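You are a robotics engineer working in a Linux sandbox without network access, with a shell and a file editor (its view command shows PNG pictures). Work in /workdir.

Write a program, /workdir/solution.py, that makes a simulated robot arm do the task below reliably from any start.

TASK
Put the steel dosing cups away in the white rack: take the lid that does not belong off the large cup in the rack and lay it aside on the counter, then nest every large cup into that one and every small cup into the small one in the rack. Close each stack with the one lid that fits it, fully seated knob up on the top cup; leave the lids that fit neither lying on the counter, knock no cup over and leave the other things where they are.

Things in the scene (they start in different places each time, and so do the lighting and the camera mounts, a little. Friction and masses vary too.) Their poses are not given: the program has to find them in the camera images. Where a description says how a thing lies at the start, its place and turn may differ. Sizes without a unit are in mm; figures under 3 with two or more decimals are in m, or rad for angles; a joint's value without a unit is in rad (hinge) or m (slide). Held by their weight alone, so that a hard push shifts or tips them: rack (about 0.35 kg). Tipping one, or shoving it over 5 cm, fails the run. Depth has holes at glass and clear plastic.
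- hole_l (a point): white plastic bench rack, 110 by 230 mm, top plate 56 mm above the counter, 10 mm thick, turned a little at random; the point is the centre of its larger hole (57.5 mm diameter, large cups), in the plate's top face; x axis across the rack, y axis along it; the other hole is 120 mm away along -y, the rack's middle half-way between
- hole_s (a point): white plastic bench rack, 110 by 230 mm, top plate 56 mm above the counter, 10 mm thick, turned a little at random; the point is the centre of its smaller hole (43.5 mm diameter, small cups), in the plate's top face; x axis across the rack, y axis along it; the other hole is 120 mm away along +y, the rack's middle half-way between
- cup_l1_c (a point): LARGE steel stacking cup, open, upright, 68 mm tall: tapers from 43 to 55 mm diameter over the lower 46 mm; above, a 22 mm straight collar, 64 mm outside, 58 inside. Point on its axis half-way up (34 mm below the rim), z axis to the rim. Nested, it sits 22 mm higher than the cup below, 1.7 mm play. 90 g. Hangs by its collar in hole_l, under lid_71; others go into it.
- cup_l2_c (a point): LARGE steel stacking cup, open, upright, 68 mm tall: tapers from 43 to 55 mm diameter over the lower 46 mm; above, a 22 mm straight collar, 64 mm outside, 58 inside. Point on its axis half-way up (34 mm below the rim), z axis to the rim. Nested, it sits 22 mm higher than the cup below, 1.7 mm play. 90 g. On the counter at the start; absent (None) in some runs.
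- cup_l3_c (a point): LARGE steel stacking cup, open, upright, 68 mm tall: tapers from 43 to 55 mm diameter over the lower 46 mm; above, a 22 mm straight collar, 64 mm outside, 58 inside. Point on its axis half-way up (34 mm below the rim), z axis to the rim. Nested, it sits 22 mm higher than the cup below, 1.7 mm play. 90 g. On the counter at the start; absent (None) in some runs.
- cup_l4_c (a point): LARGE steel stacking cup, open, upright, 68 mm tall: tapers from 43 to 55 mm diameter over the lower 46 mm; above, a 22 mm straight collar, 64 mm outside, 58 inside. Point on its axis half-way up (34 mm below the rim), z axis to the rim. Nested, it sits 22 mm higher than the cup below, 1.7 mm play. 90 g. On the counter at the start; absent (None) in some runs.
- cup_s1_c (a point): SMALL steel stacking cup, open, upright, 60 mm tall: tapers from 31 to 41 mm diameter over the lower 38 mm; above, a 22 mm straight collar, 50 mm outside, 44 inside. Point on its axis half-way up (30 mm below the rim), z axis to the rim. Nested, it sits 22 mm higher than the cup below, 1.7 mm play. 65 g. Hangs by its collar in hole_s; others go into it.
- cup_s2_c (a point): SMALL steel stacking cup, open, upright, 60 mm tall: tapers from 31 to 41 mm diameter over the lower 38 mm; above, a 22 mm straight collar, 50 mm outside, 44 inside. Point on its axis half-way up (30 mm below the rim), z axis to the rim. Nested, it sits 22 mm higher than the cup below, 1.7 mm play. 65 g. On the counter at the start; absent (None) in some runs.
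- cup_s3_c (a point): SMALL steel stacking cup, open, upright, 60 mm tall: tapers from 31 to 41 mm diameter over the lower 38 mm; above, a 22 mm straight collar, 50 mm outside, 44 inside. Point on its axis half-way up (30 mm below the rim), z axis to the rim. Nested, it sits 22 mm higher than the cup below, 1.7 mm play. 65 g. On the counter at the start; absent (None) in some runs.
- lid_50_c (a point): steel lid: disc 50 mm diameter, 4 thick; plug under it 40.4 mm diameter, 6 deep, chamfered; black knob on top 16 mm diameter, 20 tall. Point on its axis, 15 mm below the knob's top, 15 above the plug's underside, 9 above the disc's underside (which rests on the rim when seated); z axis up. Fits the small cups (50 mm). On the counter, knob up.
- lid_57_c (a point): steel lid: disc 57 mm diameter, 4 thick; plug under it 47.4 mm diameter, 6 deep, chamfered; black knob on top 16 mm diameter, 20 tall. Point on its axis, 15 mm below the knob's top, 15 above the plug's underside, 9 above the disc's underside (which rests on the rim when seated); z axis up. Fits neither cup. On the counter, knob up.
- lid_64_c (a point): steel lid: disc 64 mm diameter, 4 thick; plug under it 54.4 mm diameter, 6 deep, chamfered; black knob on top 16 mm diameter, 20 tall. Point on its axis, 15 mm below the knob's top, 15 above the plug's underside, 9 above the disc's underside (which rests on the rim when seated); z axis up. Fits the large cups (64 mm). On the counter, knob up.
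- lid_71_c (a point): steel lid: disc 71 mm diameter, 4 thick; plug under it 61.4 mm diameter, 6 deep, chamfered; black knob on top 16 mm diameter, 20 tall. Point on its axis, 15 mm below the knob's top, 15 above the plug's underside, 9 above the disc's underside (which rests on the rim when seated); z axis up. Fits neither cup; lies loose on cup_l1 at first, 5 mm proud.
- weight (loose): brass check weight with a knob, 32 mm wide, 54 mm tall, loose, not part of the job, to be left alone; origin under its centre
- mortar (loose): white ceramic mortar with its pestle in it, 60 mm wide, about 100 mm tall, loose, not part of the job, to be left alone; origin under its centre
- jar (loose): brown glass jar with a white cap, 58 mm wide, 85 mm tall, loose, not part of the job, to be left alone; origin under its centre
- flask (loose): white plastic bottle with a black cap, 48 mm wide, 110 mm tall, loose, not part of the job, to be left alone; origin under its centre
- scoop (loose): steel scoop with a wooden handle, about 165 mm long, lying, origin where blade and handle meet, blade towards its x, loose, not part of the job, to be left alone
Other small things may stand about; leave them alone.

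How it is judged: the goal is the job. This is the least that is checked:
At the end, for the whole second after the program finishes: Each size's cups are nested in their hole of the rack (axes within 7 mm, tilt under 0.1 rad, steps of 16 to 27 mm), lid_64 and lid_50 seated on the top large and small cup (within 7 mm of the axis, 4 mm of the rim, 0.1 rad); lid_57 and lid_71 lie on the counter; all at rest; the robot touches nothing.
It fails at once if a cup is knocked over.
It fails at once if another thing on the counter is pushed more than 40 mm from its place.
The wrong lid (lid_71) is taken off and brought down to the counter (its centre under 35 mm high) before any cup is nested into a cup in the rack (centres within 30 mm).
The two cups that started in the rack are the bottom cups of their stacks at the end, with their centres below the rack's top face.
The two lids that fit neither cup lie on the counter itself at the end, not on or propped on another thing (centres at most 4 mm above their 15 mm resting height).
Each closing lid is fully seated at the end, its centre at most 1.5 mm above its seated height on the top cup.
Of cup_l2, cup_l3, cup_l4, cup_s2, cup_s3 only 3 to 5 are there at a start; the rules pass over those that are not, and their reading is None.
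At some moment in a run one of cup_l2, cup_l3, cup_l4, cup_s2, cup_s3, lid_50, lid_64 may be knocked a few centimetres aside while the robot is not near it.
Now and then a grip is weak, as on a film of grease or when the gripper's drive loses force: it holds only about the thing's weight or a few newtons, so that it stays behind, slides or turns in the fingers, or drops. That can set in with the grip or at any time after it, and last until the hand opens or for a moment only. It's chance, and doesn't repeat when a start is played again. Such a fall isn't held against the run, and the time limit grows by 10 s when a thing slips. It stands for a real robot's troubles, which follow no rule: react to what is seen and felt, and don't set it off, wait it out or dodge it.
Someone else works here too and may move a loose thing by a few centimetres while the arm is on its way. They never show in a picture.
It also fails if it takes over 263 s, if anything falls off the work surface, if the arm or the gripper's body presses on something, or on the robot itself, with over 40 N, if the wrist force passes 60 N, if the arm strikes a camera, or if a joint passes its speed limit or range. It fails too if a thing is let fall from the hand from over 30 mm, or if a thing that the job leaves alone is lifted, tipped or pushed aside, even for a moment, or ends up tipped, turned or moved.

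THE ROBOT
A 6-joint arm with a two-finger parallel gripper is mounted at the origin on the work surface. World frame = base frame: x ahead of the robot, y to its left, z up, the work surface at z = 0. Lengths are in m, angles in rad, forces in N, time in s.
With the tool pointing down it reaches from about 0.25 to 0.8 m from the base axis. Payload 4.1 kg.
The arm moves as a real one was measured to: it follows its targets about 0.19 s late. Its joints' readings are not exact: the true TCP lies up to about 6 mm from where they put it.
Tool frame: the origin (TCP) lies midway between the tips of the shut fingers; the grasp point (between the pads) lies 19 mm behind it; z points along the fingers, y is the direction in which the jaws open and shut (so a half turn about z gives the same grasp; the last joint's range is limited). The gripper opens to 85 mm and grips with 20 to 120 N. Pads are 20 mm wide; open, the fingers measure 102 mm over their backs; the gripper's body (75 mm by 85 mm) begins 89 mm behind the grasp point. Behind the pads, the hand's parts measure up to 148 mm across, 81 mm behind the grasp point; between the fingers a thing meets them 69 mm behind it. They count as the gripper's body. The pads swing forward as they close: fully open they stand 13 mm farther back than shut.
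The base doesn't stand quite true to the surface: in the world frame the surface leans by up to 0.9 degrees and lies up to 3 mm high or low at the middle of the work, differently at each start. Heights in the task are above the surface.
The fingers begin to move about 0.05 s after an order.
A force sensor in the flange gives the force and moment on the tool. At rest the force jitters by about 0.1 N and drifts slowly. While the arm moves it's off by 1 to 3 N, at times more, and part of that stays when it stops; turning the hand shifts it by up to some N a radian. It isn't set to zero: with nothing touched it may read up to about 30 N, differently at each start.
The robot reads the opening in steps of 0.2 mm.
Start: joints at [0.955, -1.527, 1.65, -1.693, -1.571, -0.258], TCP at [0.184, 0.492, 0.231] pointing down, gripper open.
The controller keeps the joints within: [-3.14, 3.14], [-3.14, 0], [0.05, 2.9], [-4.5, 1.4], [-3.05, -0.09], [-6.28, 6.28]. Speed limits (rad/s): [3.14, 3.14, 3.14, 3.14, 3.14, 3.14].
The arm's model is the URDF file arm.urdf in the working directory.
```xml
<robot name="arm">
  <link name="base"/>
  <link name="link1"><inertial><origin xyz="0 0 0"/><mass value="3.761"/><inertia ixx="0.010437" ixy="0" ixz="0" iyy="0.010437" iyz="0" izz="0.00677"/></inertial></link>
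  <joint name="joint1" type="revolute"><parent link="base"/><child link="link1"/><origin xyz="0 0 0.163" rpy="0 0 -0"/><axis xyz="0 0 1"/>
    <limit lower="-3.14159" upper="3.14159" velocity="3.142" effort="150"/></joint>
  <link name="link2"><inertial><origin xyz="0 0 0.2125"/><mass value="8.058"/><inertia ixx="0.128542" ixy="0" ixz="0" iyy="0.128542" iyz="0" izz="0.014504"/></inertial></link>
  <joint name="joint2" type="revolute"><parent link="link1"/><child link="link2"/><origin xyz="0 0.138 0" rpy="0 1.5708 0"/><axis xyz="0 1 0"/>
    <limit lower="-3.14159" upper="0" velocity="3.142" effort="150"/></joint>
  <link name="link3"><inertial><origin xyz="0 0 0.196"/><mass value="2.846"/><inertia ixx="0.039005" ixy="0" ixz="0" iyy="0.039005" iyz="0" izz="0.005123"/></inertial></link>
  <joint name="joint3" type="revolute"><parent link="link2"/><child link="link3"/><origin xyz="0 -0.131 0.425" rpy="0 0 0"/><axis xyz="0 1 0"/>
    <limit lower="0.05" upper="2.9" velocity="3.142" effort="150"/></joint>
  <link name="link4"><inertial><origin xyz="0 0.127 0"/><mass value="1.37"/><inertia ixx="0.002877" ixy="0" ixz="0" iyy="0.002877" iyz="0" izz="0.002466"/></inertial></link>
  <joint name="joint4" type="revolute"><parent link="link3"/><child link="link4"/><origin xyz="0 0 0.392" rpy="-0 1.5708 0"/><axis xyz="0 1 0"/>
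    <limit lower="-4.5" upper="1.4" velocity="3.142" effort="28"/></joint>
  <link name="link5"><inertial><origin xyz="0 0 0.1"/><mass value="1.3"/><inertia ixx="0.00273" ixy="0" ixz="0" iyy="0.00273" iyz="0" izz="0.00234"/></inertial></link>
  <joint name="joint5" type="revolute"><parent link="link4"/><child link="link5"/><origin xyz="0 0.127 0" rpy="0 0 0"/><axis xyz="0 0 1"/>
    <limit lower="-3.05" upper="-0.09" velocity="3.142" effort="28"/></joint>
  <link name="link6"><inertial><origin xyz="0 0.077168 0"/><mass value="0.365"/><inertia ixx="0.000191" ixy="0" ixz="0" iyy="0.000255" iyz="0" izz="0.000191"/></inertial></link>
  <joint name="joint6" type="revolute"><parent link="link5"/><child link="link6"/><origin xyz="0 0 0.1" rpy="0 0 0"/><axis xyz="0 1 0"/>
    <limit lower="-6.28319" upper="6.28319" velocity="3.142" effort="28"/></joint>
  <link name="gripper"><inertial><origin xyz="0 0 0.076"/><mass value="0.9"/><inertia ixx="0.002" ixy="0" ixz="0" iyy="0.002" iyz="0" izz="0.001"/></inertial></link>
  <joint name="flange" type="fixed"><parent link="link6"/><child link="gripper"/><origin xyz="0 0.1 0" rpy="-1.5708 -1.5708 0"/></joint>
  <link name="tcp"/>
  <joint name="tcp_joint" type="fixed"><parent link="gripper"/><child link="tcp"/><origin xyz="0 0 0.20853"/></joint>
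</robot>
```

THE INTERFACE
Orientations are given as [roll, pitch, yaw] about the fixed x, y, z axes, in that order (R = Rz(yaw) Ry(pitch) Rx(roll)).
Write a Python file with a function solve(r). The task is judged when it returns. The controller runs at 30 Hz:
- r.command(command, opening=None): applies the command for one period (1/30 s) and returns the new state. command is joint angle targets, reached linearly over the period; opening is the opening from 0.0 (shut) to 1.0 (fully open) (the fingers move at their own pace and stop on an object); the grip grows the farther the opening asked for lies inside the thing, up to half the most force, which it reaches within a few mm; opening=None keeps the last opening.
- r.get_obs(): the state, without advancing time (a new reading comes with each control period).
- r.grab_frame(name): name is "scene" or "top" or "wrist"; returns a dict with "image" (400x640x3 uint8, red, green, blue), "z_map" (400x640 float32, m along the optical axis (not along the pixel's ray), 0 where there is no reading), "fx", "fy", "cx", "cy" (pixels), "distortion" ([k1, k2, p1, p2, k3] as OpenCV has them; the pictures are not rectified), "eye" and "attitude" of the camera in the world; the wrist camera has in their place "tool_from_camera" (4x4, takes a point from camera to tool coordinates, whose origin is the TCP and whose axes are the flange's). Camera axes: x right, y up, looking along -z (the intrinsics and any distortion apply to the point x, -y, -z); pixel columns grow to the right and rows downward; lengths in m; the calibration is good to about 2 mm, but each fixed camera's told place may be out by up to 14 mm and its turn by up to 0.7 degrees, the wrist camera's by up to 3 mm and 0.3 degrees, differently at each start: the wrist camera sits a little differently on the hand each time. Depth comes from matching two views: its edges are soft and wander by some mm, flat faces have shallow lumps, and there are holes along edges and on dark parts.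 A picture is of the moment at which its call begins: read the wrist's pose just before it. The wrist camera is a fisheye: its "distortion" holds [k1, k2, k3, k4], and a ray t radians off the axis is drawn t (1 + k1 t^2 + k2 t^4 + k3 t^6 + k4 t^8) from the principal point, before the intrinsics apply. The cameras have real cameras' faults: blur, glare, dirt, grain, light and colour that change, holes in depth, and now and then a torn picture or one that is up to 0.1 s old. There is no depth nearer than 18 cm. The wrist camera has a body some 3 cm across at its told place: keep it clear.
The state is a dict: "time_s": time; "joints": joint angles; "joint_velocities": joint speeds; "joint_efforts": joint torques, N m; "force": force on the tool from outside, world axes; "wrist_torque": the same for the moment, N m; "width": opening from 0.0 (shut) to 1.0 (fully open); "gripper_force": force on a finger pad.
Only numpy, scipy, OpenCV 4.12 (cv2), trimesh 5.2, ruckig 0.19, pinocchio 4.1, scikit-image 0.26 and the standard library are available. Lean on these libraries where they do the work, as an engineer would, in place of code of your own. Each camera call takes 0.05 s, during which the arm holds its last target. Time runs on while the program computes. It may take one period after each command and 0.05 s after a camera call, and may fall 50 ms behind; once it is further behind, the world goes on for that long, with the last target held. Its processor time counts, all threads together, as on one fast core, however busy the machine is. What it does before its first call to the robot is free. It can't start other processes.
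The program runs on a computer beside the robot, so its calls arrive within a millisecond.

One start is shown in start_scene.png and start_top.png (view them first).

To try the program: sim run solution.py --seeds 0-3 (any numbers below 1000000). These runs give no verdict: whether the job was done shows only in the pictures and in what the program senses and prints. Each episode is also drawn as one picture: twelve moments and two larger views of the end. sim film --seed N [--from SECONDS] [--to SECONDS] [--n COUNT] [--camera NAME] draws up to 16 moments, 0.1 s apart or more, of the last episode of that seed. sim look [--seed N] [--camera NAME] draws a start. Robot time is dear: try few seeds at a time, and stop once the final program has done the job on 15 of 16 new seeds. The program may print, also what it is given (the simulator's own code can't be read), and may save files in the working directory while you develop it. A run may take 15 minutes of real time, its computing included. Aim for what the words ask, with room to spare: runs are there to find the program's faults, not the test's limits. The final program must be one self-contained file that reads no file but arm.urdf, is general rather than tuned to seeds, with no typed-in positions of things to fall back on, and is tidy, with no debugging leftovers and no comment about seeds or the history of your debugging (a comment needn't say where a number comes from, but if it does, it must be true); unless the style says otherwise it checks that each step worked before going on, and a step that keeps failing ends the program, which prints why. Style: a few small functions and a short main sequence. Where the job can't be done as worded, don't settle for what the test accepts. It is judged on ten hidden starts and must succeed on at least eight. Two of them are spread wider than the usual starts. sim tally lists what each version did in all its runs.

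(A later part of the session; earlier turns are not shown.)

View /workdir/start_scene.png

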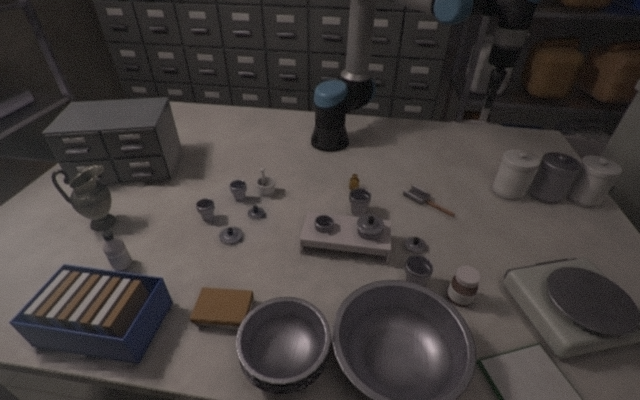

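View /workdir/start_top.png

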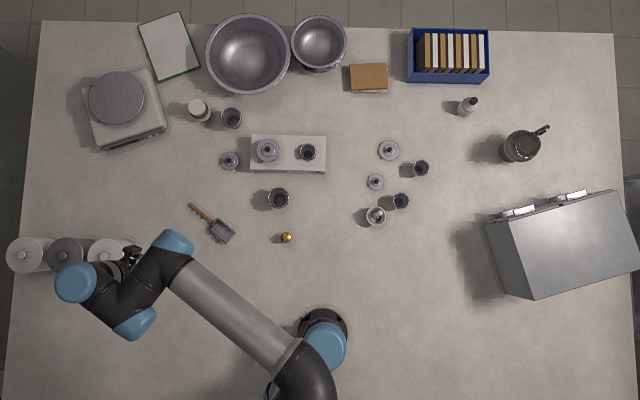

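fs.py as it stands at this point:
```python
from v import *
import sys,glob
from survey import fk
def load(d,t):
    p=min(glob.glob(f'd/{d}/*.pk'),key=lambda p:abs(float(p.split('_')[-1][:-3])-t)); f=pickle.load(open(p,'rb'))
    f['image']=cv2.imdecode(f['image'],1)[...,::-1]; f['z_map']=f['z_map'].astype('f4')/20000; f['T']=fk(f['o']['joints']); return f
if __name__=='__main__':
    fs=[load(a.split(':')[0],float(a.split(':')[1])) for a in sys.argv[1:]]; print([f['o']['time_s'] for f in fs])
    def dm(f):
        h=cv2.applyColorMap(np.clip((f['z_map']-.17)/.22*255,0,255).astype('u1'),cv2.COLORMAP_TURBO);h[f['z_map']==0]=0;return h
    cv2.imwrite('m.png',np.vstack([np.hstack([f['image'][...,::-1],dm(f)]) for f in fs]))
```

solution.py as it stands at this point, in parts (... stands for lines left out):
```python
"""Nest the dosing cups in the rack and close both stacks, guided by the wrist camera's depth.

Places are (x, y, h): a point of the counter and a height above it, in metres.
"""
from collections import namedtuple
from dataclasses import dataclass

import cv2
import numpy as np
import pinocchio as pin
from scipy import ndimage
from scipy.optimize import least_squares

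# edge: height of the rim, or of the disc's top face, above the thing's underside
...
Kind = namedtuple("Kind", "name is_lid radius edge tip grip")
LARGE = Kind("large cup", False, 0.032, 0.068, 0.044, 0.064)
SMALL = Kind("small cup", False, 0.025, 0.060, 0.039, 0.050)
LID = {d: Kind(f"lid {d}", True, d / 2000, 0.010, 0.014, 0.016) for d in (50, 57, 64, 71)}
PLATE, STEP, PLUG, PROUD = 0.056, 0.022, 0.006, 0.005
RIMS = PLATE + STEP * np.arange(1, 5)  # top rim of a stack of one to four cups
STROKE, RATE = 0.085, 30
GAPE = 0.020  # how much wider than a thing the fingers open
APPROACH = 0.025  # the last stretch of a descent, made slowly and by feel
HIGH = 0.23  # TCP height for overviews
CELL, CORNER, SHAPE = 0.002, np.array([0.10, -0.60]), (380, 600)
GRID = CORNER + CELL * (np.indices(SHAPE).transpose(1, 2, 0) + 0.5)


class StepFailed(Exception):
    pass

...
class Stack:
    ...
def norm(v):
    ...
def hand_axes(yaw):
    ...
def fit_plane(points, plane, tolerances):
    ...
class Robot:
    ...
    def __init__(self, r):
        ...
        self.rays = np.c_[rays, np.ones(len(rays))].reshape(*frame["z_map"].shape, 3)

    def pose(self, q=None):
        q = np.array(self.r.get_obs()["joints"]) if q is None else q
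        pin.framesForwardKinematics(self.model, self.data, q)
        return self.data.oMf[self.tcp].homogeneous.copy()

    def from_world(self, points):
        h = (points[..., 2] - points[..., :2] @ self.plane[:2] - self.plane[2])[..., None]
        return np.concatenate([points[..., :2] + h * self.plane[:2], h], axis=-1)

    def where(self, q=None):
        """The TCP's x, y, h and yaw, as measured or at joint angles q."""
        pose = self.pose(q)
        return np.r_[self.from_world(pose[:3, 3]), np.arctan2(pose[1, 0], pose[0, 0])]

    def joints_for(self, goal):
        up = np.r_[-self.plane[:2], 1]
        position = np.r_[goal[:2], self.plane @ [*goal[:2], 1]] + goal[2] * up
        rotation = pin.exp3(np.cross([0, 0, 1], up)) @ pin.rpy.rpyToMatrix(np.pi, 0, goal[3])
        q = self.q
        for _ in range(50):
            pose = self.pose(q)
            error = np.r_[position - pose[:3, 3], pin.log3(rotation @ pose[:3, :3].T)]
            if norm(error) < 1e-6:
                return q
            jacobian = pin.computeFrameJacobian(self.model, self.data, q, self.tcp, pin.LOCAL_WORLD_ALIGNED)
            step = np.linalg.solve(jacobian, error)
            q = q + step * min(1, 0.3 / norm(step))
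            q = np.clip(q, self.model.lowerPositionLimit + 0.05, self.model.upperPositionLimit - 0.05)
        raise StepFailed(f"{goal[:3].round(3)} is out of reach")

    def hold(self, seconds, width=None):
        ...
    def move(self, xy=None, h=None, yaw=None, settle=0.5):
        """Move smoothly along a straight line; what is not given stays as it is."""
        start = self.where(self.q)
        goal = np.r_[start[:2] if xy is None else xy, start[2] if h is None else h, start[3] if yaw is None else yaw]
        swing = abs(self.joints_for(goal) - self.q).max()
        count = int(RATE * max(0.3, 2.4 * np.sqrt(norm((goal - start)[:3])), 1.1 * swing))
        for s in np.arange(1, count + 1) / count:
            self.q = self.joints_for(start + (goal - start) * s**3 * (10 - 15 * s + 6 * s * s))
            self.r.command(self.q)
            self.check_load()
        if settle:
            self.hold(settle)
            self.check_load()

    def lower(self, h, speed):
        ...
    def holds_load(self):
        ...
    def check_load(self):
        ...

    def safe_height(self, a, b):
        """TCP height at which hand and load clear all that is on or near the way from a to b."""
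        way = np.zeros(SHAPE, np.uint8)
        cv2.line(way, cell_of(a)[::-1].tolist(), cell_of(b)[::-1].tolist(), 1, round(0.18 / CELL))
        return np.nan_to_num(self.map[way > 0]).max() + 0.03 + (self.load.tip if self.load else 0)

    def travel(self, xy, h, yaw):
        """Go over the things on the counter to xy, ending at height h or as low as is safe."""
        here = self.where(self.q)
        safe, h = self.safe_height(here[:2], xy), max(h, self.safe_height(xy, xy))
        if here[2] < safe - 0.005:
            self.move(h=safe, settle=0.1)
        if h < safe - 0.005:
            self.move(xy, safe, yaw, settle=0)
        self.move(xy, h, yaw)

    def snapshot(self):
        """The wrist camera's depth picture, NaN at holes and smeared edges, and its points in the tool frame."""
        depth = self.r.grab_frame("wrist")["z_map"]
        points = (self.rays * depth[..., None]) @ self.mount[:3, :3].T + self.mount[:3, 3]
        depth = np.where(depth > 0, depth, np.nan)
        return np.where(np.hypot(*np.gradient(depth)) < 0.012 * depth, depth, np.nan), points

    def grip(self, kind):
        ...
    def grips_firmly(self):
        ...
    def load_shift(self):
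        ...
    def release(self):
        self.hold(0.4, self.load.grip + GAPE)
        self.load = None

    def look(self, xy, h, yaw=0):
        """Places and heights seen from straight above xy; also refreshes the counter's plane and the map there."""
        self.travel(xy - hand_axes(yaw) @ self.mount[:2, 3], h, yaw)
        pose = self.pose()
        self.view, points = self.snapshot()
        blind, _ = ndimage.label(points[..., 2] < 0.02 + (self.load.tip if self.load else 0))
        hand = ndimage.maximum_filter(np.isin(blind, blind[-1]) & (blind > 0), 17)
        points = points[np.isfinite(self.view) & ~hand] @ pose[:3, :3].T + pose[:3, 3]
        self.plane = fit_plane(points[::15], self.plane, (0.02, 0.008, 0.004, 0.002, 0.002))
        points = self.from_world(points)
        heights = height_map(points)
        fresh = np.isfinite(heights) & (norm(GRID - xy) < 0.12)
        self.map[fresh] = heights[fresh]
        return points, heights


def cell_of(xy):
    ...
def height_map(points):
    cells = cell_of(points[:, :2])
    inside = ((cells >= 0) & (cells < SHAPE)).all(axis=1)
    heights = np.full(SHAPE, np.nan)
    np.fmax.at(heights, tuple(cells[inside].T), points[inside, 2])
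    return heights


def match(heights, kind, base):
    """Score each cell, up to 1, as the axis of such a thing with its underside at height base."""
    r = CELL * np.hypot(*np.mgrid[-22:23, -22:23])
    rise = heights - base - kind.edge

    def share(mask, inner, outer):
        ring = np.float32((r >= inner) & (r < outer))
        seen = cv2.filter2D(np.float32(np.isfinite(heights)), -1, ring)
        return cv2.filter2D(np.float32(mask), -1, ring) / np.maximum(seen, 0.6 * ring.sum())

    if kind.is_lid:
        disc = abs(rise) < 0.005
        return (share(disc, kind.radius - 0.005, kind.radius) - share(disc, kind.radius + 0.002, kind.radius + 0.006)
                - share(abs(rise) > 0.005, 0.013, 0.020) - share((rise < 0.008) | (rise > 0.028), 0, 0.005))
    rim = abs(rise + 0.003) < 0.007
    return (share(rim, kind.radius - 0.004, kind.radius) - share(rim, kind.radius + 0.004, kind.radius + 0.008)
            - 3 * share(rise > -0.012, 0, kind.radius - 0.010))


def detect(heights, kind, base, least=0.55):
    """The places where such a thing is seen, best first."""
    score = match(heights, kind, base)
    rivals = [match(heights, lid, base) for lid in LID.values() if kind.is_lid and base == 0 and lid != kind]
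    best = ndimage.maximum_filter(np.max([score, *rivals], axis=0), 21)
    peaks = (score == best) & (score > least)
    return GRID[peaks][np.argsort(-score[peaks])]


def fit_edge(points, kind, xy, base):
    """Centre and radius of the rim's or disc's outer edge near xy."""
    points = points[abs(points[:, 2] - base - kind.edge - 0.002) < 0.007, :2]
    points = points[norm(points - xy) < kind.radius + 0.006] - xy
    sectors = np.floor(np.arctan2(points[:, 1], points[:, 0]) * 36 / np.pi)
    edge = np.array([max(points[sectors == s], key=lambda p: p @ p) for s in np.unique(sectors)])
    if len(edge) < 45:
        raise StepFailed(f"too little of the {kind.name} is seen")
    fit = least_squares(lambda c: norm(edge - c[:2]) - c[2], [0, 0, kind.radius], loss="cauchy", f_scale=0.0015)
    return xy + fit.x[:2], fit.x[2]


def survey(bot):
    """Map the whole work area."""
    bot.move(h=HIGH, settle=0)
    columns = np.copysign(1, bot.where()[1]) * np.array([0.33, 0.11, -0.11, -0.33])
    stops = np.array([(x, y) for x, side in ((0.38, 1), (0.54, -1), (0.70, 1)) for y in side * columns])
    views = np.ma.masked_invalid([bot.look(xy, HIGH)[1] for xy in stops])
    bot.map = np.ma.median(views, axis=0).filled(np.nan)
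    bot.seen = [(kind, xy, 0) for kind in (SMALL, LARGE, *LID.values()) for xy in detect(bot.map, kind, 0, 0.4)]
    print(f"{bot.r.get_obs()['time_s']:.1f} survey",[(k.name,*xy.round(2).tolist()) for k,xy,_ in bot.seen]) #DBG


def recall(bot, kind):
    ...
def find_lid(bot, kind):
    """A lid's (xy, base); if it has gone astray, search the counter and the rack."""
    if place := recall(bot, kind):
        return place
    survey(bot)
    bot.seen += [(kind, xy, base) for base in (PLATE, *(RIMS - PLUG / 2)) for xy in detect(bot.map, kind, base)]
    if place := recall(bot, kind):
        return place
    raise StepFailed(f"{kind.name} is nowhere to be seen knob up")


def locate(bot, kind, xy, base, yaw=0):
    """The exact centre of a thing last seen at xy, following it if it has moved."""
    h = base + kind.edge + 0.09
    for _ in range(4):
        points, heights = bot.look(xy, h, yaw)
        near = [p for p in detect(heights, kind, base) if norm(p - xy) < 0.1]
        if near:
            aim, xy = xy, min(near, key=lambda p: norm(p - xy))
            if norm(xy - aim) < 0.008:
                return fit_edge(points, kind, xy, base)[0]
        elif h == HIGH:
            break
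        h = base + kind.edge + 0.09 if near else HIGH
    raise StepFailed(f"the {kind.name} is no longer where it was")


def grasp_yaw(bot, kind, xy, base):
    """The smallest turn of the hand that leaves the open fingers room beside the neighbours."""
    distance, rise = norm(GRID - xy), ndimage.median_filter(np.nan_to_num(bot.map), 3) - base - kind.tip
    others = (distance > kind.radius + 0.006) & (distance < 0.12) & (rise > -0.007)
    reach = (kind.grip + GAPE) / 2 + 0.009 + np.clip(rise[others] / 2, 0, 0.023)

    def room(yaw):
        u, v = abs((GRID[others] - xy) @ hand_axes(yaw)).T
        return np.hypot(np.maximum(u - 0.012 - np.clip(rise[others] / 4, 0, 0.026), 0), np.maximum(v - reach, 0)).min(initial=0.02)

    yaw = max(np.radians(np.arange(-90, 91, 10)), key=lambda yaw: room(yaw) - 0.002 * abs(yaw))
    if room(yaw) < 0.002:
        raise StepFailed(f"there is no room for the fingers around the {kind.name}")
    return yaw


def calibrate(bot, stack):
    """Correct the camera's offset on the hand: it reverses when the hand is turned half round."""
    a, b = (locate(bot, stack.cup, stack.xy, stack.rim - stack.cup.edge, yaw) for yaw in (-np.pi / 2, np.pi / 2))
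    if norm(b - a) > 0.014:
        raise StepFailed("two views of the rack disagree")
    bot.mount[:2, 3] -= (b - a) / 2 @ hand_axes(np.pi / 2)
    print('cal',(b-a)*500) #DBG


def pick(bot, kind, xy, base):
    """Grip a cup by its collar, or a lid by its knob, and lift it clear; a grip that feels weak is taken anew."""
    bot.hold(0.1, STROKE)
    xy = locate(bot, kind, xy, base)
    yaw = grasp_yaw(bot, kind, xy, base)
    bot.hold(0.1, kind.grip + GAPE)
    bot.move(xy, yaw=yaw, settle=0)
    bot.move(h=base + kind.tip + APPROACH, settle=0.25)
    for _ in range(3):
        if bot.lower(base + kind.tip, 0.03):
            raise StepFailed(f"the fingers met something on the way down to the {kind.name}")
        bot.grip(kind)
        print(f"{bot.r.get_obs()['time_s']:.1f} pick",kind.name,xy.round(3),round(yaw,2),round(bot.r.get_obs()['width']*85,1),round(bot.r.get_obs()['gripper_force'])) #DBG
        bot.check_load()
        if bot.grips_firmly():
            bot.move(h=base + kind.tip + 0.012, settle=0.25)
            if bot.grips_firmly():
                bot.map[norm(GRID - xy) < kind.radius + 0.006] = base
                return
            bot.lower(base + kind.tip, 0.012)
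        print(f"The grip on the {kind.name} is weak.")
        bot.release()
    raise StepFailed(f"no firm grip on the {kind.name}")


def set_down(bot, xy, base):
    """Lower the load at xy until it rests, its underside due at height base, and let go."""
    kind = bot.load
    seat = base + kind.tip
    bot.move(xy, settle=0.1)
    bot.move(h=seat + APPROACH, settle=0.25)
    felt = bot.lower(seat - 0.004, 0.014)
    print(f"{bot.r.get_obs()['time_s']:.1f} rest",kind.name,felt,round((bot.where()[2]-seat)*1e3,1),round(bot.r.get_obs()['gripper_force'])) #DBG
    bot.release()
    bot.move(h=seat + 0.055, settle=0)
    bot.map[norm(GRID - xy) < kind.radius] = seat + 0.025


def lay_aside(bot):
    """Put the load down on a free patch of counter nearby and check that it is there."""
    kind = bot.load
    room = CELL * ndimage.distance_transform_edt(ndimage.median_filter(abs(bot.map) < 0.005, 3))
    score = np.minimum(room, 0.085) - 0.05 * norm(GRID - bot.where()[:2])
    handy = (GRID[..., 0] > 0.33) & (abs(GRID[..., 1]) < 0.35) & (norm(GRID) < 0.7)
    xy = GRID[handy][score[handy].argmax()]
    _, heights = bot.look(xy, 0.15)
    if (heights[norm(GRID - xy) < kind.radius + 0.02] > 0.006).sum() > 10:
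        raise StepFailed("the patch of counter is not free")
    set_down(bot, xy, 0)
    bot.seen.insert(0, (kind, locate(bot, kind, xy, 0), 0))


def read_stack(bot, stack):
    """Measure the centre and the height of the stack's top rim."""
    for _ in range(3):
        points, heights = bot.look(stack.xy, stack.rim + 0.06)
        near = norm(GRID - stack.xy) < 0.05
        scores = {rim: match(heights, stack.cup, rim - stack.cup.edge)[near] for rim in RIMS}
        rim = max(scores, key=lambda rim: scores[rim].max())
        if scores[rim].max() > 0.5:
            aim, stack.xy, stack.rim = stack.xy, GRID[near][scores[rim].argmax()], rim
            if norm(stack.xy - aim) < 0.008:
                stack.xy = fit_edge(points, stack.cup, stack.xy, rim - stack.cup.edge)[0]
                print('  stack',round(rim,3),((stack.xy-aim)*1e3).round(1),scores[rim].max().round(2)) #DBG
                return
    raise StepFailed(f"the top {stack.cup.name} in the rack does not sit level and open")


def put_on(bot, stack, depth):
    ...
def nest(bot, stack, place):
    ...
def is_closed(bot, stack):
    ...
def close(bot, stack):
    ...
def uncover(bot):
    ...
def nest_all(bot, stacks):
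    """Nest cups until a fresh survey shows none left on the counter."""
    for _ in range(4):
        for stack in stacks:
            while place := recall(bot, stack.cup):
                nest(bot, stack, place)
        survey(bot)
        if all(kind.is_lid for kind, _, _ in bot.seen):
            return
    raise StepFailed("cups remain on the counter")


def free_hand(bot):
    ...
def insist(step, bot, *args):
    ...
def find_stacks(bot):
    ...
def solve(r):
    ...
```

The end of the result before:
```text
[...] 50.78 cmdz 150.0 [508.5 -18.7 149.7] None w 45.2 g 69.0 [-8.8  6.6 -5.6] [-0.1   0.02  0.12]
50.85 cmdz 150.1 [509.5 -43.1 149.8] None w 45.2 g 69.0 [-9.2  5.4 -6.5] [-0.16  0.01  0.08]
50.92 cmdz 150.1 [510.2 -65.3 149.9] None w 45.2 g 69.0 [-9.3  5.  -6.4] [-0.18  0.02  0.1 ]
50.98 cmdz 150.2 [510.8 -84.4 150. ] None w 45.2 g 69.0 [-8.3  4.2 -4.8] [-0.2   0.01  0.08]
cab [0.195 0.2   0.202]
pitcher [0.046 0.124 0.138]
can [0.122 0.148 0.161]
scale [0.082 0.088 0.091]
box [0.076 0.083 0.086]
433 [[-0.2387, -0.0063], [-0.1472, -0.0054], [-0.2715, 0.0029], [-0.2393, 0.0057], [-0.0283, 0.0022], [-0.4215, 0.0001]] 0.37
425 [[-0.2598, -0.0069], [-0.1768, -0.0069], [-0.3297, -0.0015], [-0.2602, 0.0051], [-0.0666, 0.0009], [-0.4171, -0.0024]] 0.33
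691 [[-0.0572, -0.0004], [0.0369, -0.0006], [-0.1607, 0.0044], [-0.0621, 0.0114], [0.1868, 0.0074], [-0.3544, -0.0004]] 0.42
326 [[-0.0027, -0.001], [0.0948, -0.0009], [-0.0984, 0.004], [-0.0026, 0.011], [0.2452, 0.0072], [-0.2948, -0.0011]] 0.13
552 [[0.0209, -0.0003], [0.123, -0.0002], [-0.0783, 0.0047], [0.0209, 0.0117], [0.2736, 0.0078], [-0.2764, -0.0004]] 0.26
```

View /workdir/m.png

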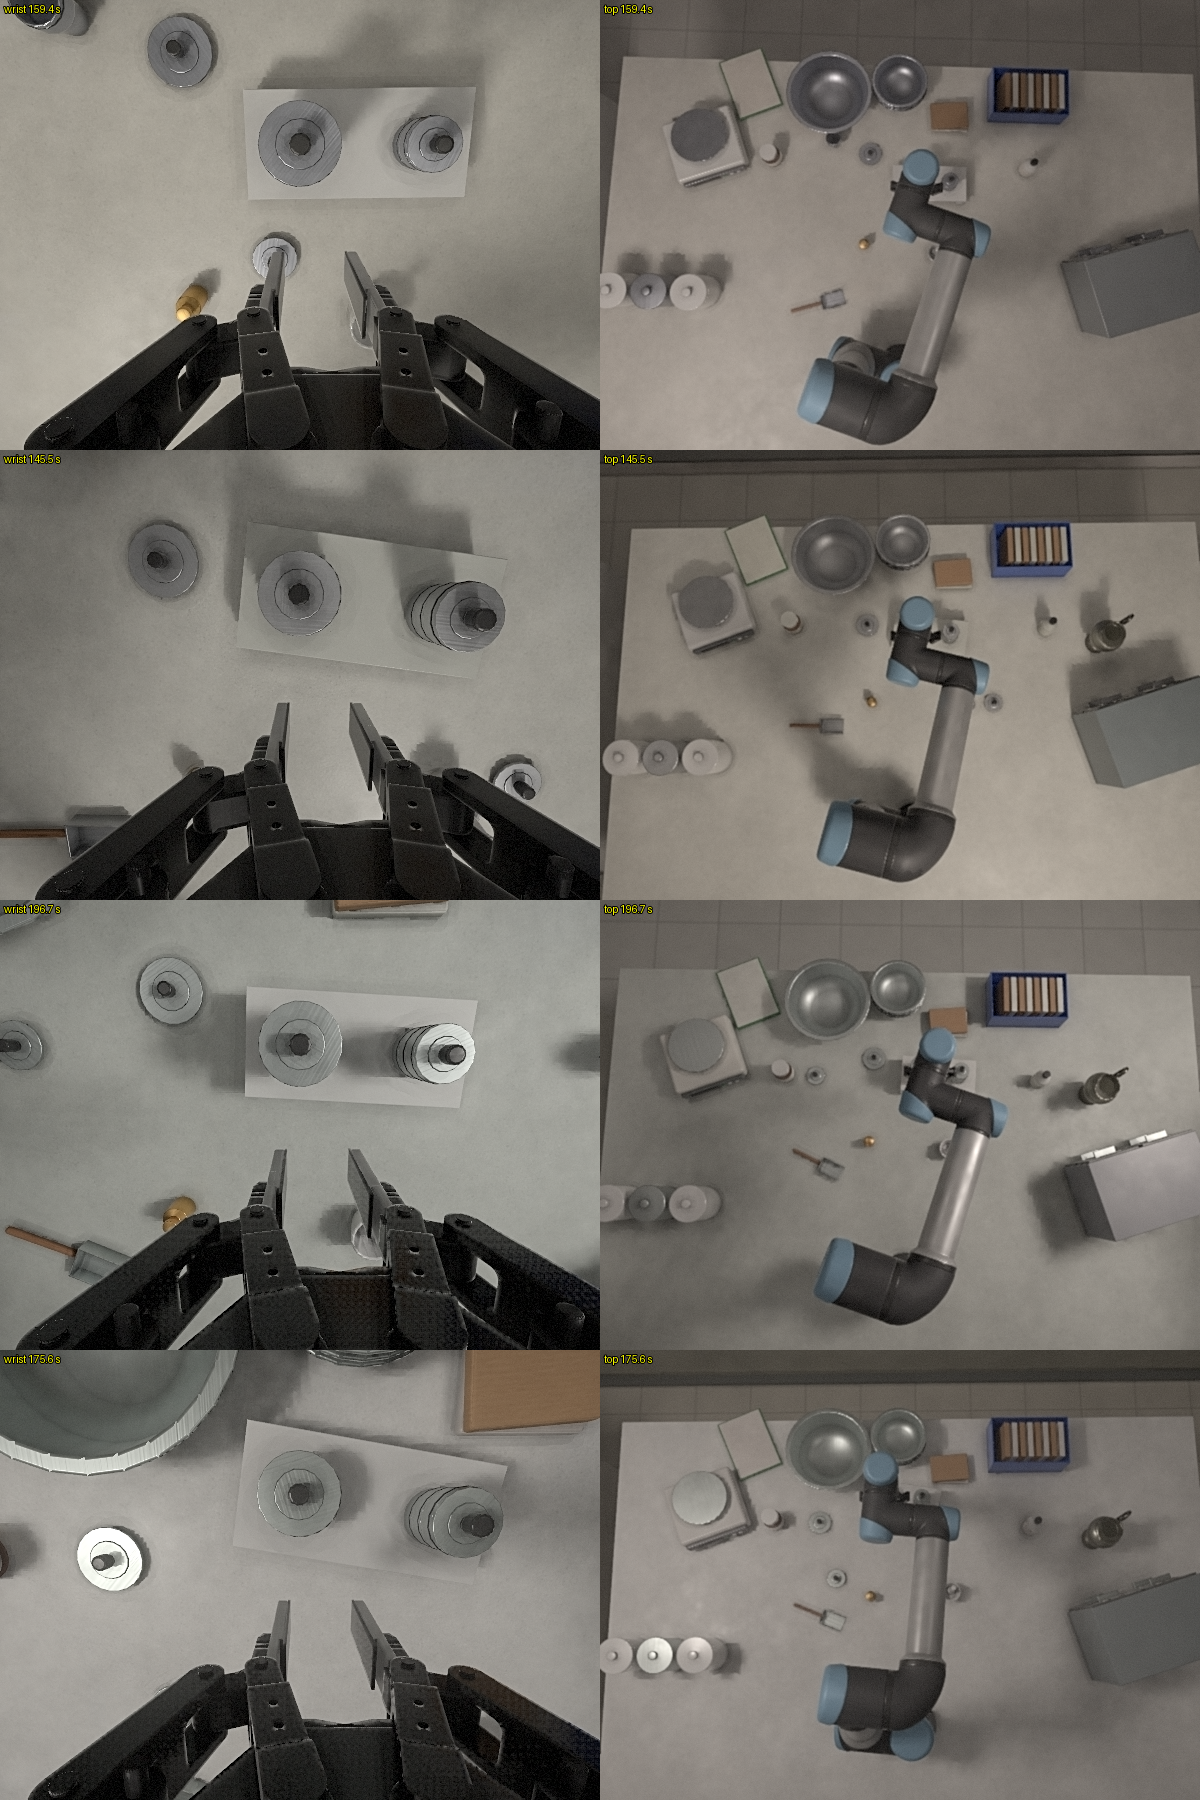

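```bash
cd /workdir; sim look --seed 10 --camera top; ls d/r279042 | head -15; python3 - <<'E'
from fs import *
fs=[load('r279042',t) for t in (13.6,15.3,17)]
import glob,os
top=cv2.imread(max(glob.glob('pics/look*'),key=os.path.getmtime))
cv2.imwrite('m.png',np.vstack([np.hstack([f['image'][...,::-1],hm(f)]) for f in fs]+[np.hstack([top,cv2.resize(top[40:200,130:386],(640,400))])]))
E
```

View /workdir/m.png

```text
picture: /workdir/pics/look_6.png
0000_0.1.pk
0001_2.0.pk
0002_3.7.pk
0003_5.3.pk
0004_7.0.pk
0005_8.5.pk
0006_10.1.pk
0007_11.8.pk
0008_13.4.pk
0009_14.9.pk
0010_16.6.pk
0011_18.2.pk
0012_19.9.pk
0013_23.6.pk
0014_27.4.pk
```

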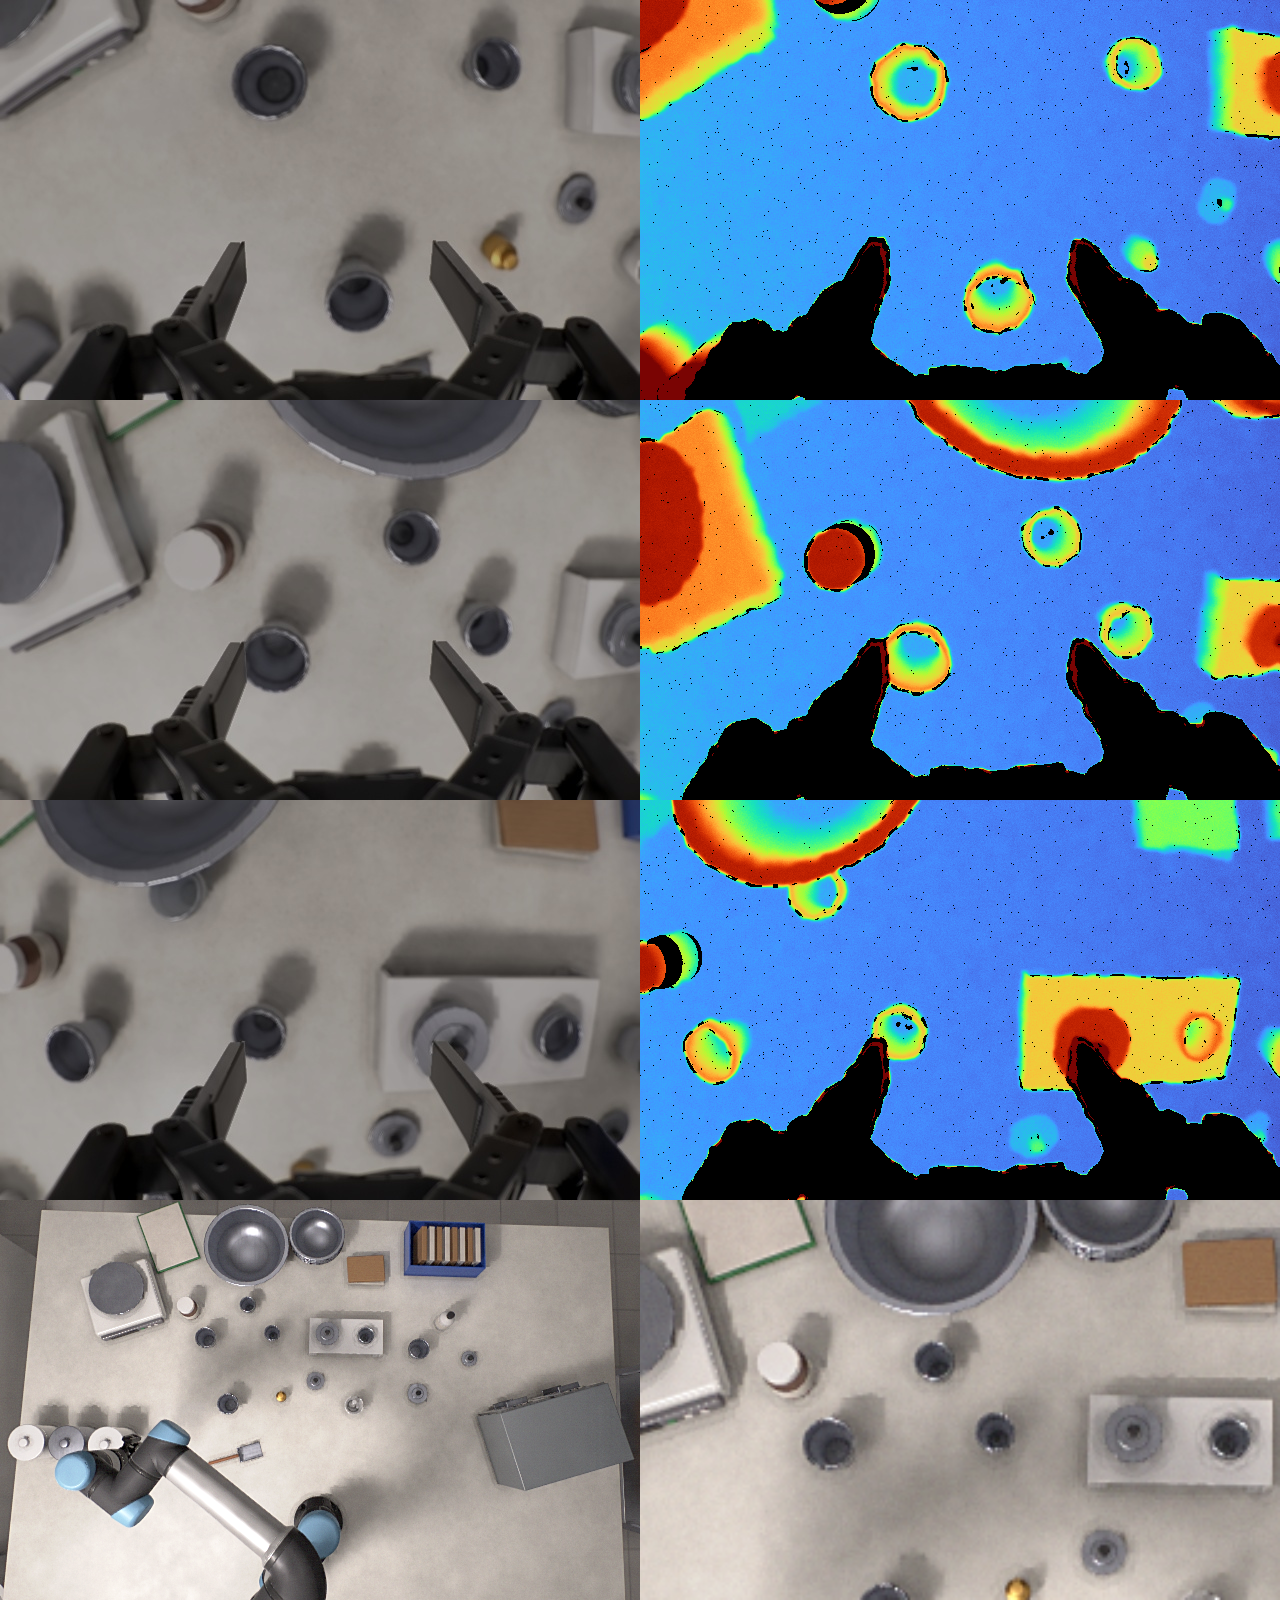

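```bash
cd /workdir; python3 - <<'E'
s=open('solution.py').read()
def sub(a,b,new):
    global s
    i=s.index(a); j=s.index(b,i) if b else len(s); s=s[:i]+new+s[j:]
def rep(a,b):
    global s
    assert a in s,a; s=s.replace(a,b)
sub("    def where(","    def joints_for",'''    def where(self, q=None):
        """The TCP's x, y, h, yaw and lean, as measured or at joint angles q."""
        pose = self.pose(q)
        _, lean, yaw = pin.rpy.matrixToRpy(self.slope().T @ pose[:3, :3])
        return np.r_[self.from_world(pose[:3, 3]), yaw, lean]

''')
rep("    def from_world(",'''    def slope(self):
        return pin.exp3(np.array([self.plane[1], -self.plane[0], 0]))

    def from_world(''')
sub("        up = np.r_[-self","        q = self.q\n",'''        x, y, h, yaw, lean = goal
        position = np.r_[x, y, self.plane @ [x, y, 1]] + h * np.r_[-self.plane[:2], 1]
        rotation = self.slope() @ pin.rpy.rpyToMatrix(np.pi, lean, yaw)
''')
sub("    def move(","        for s in np.arange",'''    def move(self, xy=(None, None), h=None, yaw=None, lean=None, settle=0.45):
        """Move smoothly along a straight line, more gently with a load; what is not given stays as it is."""
        start = self.where(self.q)
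        goal = np.array([old if new is None else new for old, new in zip(start, (*xy, h, yaw, lean))])
        swing = abs(self.joints_for(goal) - self.q).max()
        pace = 2.4 if self.load else 2.0
        count = int(RATE * max(0.3, pace * np.sqrt(norm((goal - start)[:3])), swing, 0.9 * np.sqrt(swing)))
''')
sub("    def travel(","    def snapshot",'''    def travel(self, xy, h, yaw, lean=0, settle=0.45):
        """Go over the things on the counter to xy, ending at height h or as low as is safe."""
        here = self.where(self.q)
        safe, h = self.safe_height(here[:2], xy), max(h, self.safe_height(xy, xy))
        if here[2] < safe - 0.005:
            self.move(h=safe, settle=0.1)
        if h < safe - 0.005:
            self.move(xy, safe, yaw, lean, settle=0)
        self.move(xy, h, yaw, lean, settle)

''')
rep("        fresh = np.isfinite(heights) & (norm(GRID - xy) < 0.12)","        fresh = norm(GRID - xy) < np.where(np.isfinite(heights), 0.12, 0.05)")
sub("def match(","def detect",'''def match(heights, kind, base):
    """Score each cell, up to 1, as the axis of such a thing with its underside at height base.

    Something taller may hide part of the thing, but may not surround it.
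    """
    r = CELL * np.hypot(*np.mgrid[-22:23, -22:23])
    rise = heights - base - kind.edge
    taller = rise > (0.028 if kind.is_lid else 0.012)
    rise[taller] = np.nan

    def share(mask, inner, outer, among=np.isfinite(rise)):
        ring = np.float32((r >= inner) & (r < outer))
        count, total = (cv2.filter2D(np.float32(m), -1, ring) for m in (mask, among))
        return count / np.maximum(total, 0.6 * ring.sum())

    edge = kind.radius
    walled = 2 * np.maximum(share(taller, edge + 0.003, edge + 0.008, np.isfinite(heights)) - 0.45, 0)
    if kind.is_lid:
        disc = abs(rise) < 0.005
        outline = share(disc, edge - 0.005, edge) - share(disc, edge + 0.002, edge + 0.006)
        return outline - share(abs(rise) > 0.005, 0.013, 0.020) - share(rise < 0.008, 0, 0.005) - walled
    rim = abs(rise + 0.003) < 0.007
    outline = share(rim, edge - 0.004, edge) - share(rim, edge + 0.004, edge + 0.008)
    return outline - 3 * share(rise > -0.012, 0, edge - 0.010) - walled


''')
rep("[0.33, 0.11, -0.11, -0.33]","[0.36, 0.12, -0.12, -0.36]");rep("(0.54, -1), (0.70, 1)","(0.55, -1), (0.72, 1)")
rep("np.array([0.10, -0.60]), (380, 600)","np.array([0.12, -0.66]), (380, 660)")
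rep('''    """Map the whole work area."""
''','''    """Map the whole work area and list the cups and lids on the counter."""
    bot.hold(0.1, STROKE)
''')
sub("    views = np.ma","    print(f\"{bot.r.get_obs()['time_s']:.1f} survey",'''    views = [bot.look(xy, HIGH)[1] for xy in stops]
    bot.map = np.ma.median(np.ma.masked_invalid(views), axis=0).filled(np.nan)
    bot.seen = [(kind, xy, 0) for kind in (SMALL, LARGE, *LID.values()) for xy in detect(bot.map, kind, 0)]
    # A cup that is moved meanwhile fades from the merged map, but shows in single views.
    for view, cup in product(reversed(views), (SMALL, LARGE)):
        for xy in detect(view, cup, 0):
            if all(norm(xy - known) > 0.08 for kind, known, _ in bot.seen if kind == cup):
                bot.seen.append((cup, xy, 0))
''')
rep("def detect(heights, kind, base, least=0.55):","def detect(heights, kind, base):");rep("(score > least)","(score > GOOD_MATCH)");rep(".max() > 0.5:",".max() > GOOD_MATCH:")
rep("HIGH = 0.23  # TCP height for overviews","HIGH = 0.23  # TCP height for overviews\nGOOD_MATCH = 0.5")
rep("from dataclasses import dataclass\n","from dataclasses import dataclass\nfrom itertools import product\n")
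rep('Centre and radius of','Centre of');rep("return xy + fit.x[:2], fit.x[2]","return xy + fit.x[:2]");rep("kind, xy, base)[0]","kind, xy, base)");rep("stack.cup.edge)[0]","stack.cup.edge)")
rep("len(edge) < 45","len(edge) < 36")
sub("def grasp_yaw","def calibrate",'''def hand_angles(bot, kind, xy, base):
    """Yaw and lean that leave the open hand room beside the neighbours; it leans only if it must."""
    distance, rise = norm(GRID - xy), ndimage.median_filter(np.nan_to_num(bot.map), 3) - base - kind.tip
    others = ((distance > kind.radius + 0.006) | (rise > 0.035)) & (distance < 0.18) & (rise > -0.007)
    offsets, rise = GRID[others] - xy, rise[others]
    half_depth = np.interp(rise, [0.025, 0.04, 0.078, 0.088, 0.15, 0.16], [0.012, 0.02, 0.02, 0.038, 0.038, 0.09])
    half_width = (kind.grip + GAPE) / 2 + np.interp(rise, [0, 0.045, 0.1], [0.009, 0.028, 0.04])

    def room(yaw, lean):
        u, v = (offsets @ hand_axes(yaw)).T
        gaps = np.c_[abs(u - rise * np.tan(lean)) - half_depth, abs(v) - half_width]
        return norm(np.maximum(gaps, 0)).min(initial=0.02)

    for leans, least in (([0], 0.005), ([0, -0.35, 0.35], 0.002)):
        choices = product(np.radians(np.arange(-90, 91, 10)), leans)
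        best = max(choices, key=lambda angles: room(*angles) - 0.002 * np.abs(angles).sum())
        if room(*best) > least:
            return best
    raise StepFailed(f"there is no room for the fingers around the {kind.name}")


def free_patch(bot, xy, within):
    """A roomy spot on the counter near xy."""
    taken = ndimage.median_filter((bot.map > 0.005) | ndimage.binary_erosion(np.isnan(bot.map), iterations=4), 3)
    distance = norm(GRID - xy)
    score = np.minimum(CELL * ndimage.distance_transform_edt(~taken), 0.085) - 0.05 * distance
    handy = (distance < within) & (GRID[..., 0] > 0.3) & (norm(GRID) > 0.34) & (norm(GRID) < max(0.72, norm(xy)))
    return GRID[handy][score[handy].argmax()]


''')
sub("def pick(","def set_down",'''def reach_for(bot, kind, xy, base):
    """Grip a cup by its collar or a lid by its knob; returns whether it can go straight up and away."""
    yaw, lean = hand_angles(bot, kind, xy, base)
    h = base + kind.tip + 0.01 * abs(lean)
    bot.hold(0.1, kind.grip + GAPE)
    bot.travel(xy, bot.where()[2], yaw, lean, settle=0)
    bot.move(h=h + APPROACH, settle=0.25)
    if bot.lower(h, 0.03):
        raise StepFailed(f"the fingers met something on the way down to the {kind.name}")
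    bot.grip(kind)
    print(f"{bot.r.get_obs()['time_s']:.1f} pick",kind.name,xy.round(3),round(yaw,2),lean,round(bot.r.get_obs()['width']*85,1),round(bot.r.get_obs()['gripper_force'])) #DBG
    own = norm(GRID - xy) < kind.radius + 0.005
    overhang = own & (bot.map > base + kind.tip + 0.035)
    bot.map[own & ~overhang] = base
    return base > 0 or (lean == 0 and overhang.sum() < 5)


def pick(bot, kind, xy, base):
    """Lift a thing clear. One that is hemmed in is first drawn into the open; a weak grip is taken anew."""
    for _ in range(4):
        xy = locate(bot, kind, xy, base)
        is_free = reach_for(bot, kind, xy, base)
        h = bot.where(bot.q)[2]
        if not is_free:
            print(f"Drawing the {kind.name} into the open.")
            bot.move(h=h + 0.003, settle=0.2)
            xy = free_patch(bot, xy, 0.05)
            bot.move(xy)
        else:
            if bot.grips_firmly():
                bot.move(h=h + 0.012, settle=0.25)
                if bot.grips_firmly():
                    return
            print(f"The grip on the {kind.name} is weak.")
        bot.lower(h, 0.014)
        bot.release()
    raise StepFailed(f"no good grip on the {kind.name}")


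''')
rep("    return base > 0 or (lean == 0 and overhang.sum() < 5)","    return lean == 0 and overhang.sum() < 5")
sub("    room = CELL * ndimage.distance_transform_edt(ndimage","    _, heights = bot.look(xy, 0.15)","    xy = free_patch(bot, bot.where()[:2], 0.35)\n")
rep('''        self.hold(0.4, self.load.grip + GAPE)
        self.load = None
''','''        """Let go, and rise until the fingers are clear of the thing."""
        kind, (*xy, h, _, _) = self.load, self.where()
        self.hold(0.4, kind.grip + GAPE)
        self.load = None
        self.move(h=h + 0.055, settle=0)
''')
rep("        kind, (*xy, h, _, _) = self.load, self.where()\n        self.hold(0.4, kind.grip + GAPE)","        self.hold(0.4, self.load.grip + GAPE)");rep("self.move(h=h + 0.055, settle=0)","self.move(h=self.where()[2] + 0.055, settle=0.1)")
rep("    bot.move(h=seat + 0.055, settle=0)\n","")
rep("        bot.release()\n        bot.move(h=HIGH, settle=0)\n","        bot.release()\n")
rep('''following it if it has moved."""
''','''following it if it has moved."""
    bot.hold(0.1, STROKE)
''')
rep('''    """Nest cups until a fresh survey shows none left on the counter."""''','''    """Nest cups until all that can exist are in the rack, or a fresh survey shows none left."""''')
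rep('''        survey(bot)
        if all(kind''','''        if sum(round((stack.rim - RIMS[0]) / STEP) for stack in stacks) == MOST_CUPS:
            return
        survey(bot)
        if all(kind''')
rep("GOOD_MATCH = 0.5","GOOD_MATCH = 0.5\nMOST_CUPS = 5  # on the counter at the start")
open('solution.py','w').write(s)
E
cat > t3.py <<'E'
from fs import *
import solution as S,time
from scipy import ndimage
class R:
    def get_obs(s): return s.f['o']
    def grab_frame(s,n): return s.f
for d,t0 in (('r279042',1),('r279042',105.5),('r225932',1),('r273500',1),('r273500',76.5),('r219249',91.5)):
    ts=[t for t in sorted(float(p.split('_')[-1][:-3]) for p in glob.glob(f'd/{d}/*.pk')) if t>t0][:12]
    r=R();r.f=load(d,ts[0]);b=S.Robot(r);b.travel=lambda*a:0;V=[]
    for t in ts: r.f=load(d,t);V.append(b.look(np.zeros(2),0)[1])
    M=np.ma.median(np.ma.masked_invalid(V),axis=0).filled(np.nan);print(d,t0)
    for k in (S.SMALL,S.LARGE,S.LID[50],S.LID[64]):
        for n,sc in (('map',S.match(M,k,0)),('views',np.max([S.match(v,k,0) for v in V],0))):
            p=(sc==ndimage.maximum_filter(sc,21))&(sc>.3);print('  ',k.name,n,sorted([(round(float(a),2),*xy.round(2).tolist()) for a,xy in zip(sc[p],S.GRID[p])])[::-1][:7])
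E
python3 t3.py
```

```text
r279042 1
   small cup map [(0.86, 0.58, 0.17), (0.38, 0.71, 0.24), (0.35, 0.35, 0.3), (0.3, 0.54, -0.31)]
   small cup views [(0.89, 0.67, 0.25), (0.87, 0.58, 0.17), (0.75, 0.71, 0.24), (0.59, 0.35, 0.3), (0.55, 0.54, -0.3), (0.49, 0.56, 0.38)]
   large cup map [(0.73, 0.56, 0.37), (0.58, 0.54, -0.3), (0.58, 0.35, 0.29)]
   large cup views [(0.92, 0.54, -0.3), (0.9, 0.55, 0.37), (0.83, 0.35, 0.29)]
   lid 50 map [(0.95, 0.53, -0.47), (0.52, 0.44, 0.03)]
   lid 50 views [(0.96, 0.52, -0.47), (0.6, 0.44, 0.03), (0.36, 0.42, -0.31)]
   lid 64 map [(0.96, 0.41, -0.31), (0.53, 0.44, 0.03), (0.32, 0.82, 0.5)]
   lid 64 views [(0.96, 0.41, -0.31), (0.8, 0.43, 0.02), (0.38, 0.54, -0.47)]
r279042 105.5
   small cup map [(0.55, 0.71, 0.24), (0.33, 0.34, -0.52)]
   small cup views [(0.7, 0.71, 0.24), (0.31, 0.34, -0.52)]
   large cup map []
   large cup views []
   lid 50 map [(0.94, 0.53, -0.47), (0.47, 0.44, 0.03)]
   lid 50 views [(0.98, 0.52, -0.47), (0.62, 0.44, 0.02), (0.45, 0.66, 0.13), (0.41, 0.41, -0.29)]
   lid 64 map [(0.96, 0.41, -0.31), (0.53, 0.44, 0.03), (0.49, 0.67, 0.13)]
   lid 64 views [(0.97, 0.41, -0.31), (0.71, 0.43, 0.03), (0.53, 0.67, 0.13)]
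r225932 1
   small cup map [(0.76, 0.52, -0.42), (0.74, 0.45, -0.23), (0.36, 0.37, 0.45)]
   small cup views [(0.89, 0.45, -0.23), (0.88, 0.52, -0.42), (0.49, 0.46, 0.26), (0.43, 0.5, 0.07), (0.43, 0.37, 0.43), (0.37, 0.56, 0.06), (0.33, 0.8, 0.19)]
   large cup map [(0.74, 0.37, 0.44), (0.51, 0.46, 0.28)]
   large cup views [(0.91, 0.5, 0.05), (0.88, 0.57, 0.06), (0.84, 0.46, 0.28), (0.78, 0.37, 0.44), (0.45, 0.63, -0.03), (0.31, 0.63, -0.06)]
   lid 50 map [(0.98, 0.38, -0.35), (0.51, 0.63, 0.3)]
   lid 50 views [(0.95, 0.38, -0.35), (0.65, 0.62, 0.3), (0.46, 0.46, -0.0)]
   lid 64 map [(0.96, 0.45, -0.01), (0.47, 0.62, 0.3)]
   lid 64 views [(0.94, 0.45, -0.01), (0.66, 0.63, 0.3)]
r273500 1
   small cup map [(0.79, 0.55, 0.21), (0.71, 0.42, 0.05)]
   small cup views [(0.89, 0.42, 0.05), (0.88, 0.55, 0.21), (0.4, 0.4, -0.21), (0.31, 0.39, -0.24)]
   large cup map [(0.3, 0.71, 0.07)]
   large cup views [(0.84, 0.4, -0.23), (0.79, 0.38, -0.25)]
   lid 50 map [(0.99, 0.52, 0.05), (0.46, 0.46, 0.24)]
   lid 50 views [(0.96, 0.52, 0.05), (0.56, 0.46, 0.23), (0.48, 0.47, 0.31)]
   lid 64 map [(1.0, 0.47, 0.32), (0.52, 0.46, 0.23), (0.52, 0.45, 0.23), (0.31, 0.83, 0.51)]
   lid 64 views [(1.0, 0.47, 0.32), (0.76, 0.45, 0.23), (0.43, 0.52, 0.05)]
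r273500 76.5
   small cup map []
   small cup views [(0.49, 0.7, 0.08), (0.45, 0.39, -0.19), (0.32, 0.34, -0.52), (0.32, 0.34, -0.52)]
   large cup map [(0.76, 0.4, -0.19)]
   large cup views [(0.87, 0.4, -0.19)]
   lid 50 map [(0.99, 0.52, 0.05), (0.47, 0.45, 0.23)]
   lid 50 views [(0.97, 0.52, 0.05), (0.57, 0.46, 0.23), (0.52, 0.47, 0.32)]
   lid 64 map [(0.99, 0.47, 0.32), (0.54, 0.45, 0.23), (0.52, 0.64, 0.29)]
   lid 64 views [(0.96, 0.47, 0.32), (0.72, 0.45, 0.23), (0.67, 0.63, 0.29), (0.5, 0.52, 0.05)]
r219249 91.5
   small cup map [(0.34, 0.6, -0.58)]
   small cup views [(0.37, 0.62, -0.42), (0.34, 0.58, 0.04)]
   large cup map []
   large cup views [(0.37, 0.6, 0.02)]
   lid 50 map [(0.98, 0.69, -0.24), (0.46, 0.38, -0.25)]
   lid 50 views [(0.94, 0.69, -0.24), (0.71, 0.39, -0.26), (0.56, 0.4, 0.31)]
   lid 64 map [(0.97, 0.4, 0.33), (0.48, 0.64, 0.15), (0.47, 0.38, -0.25), (0.33, 0.82, 0.5)]
   lid 64 views [(0.94, 0.4, 0.33), (0.68, 0.63, 0.15), (0.58, 0.38, -0.25), (0.39, 0.7, -0.24)]
```

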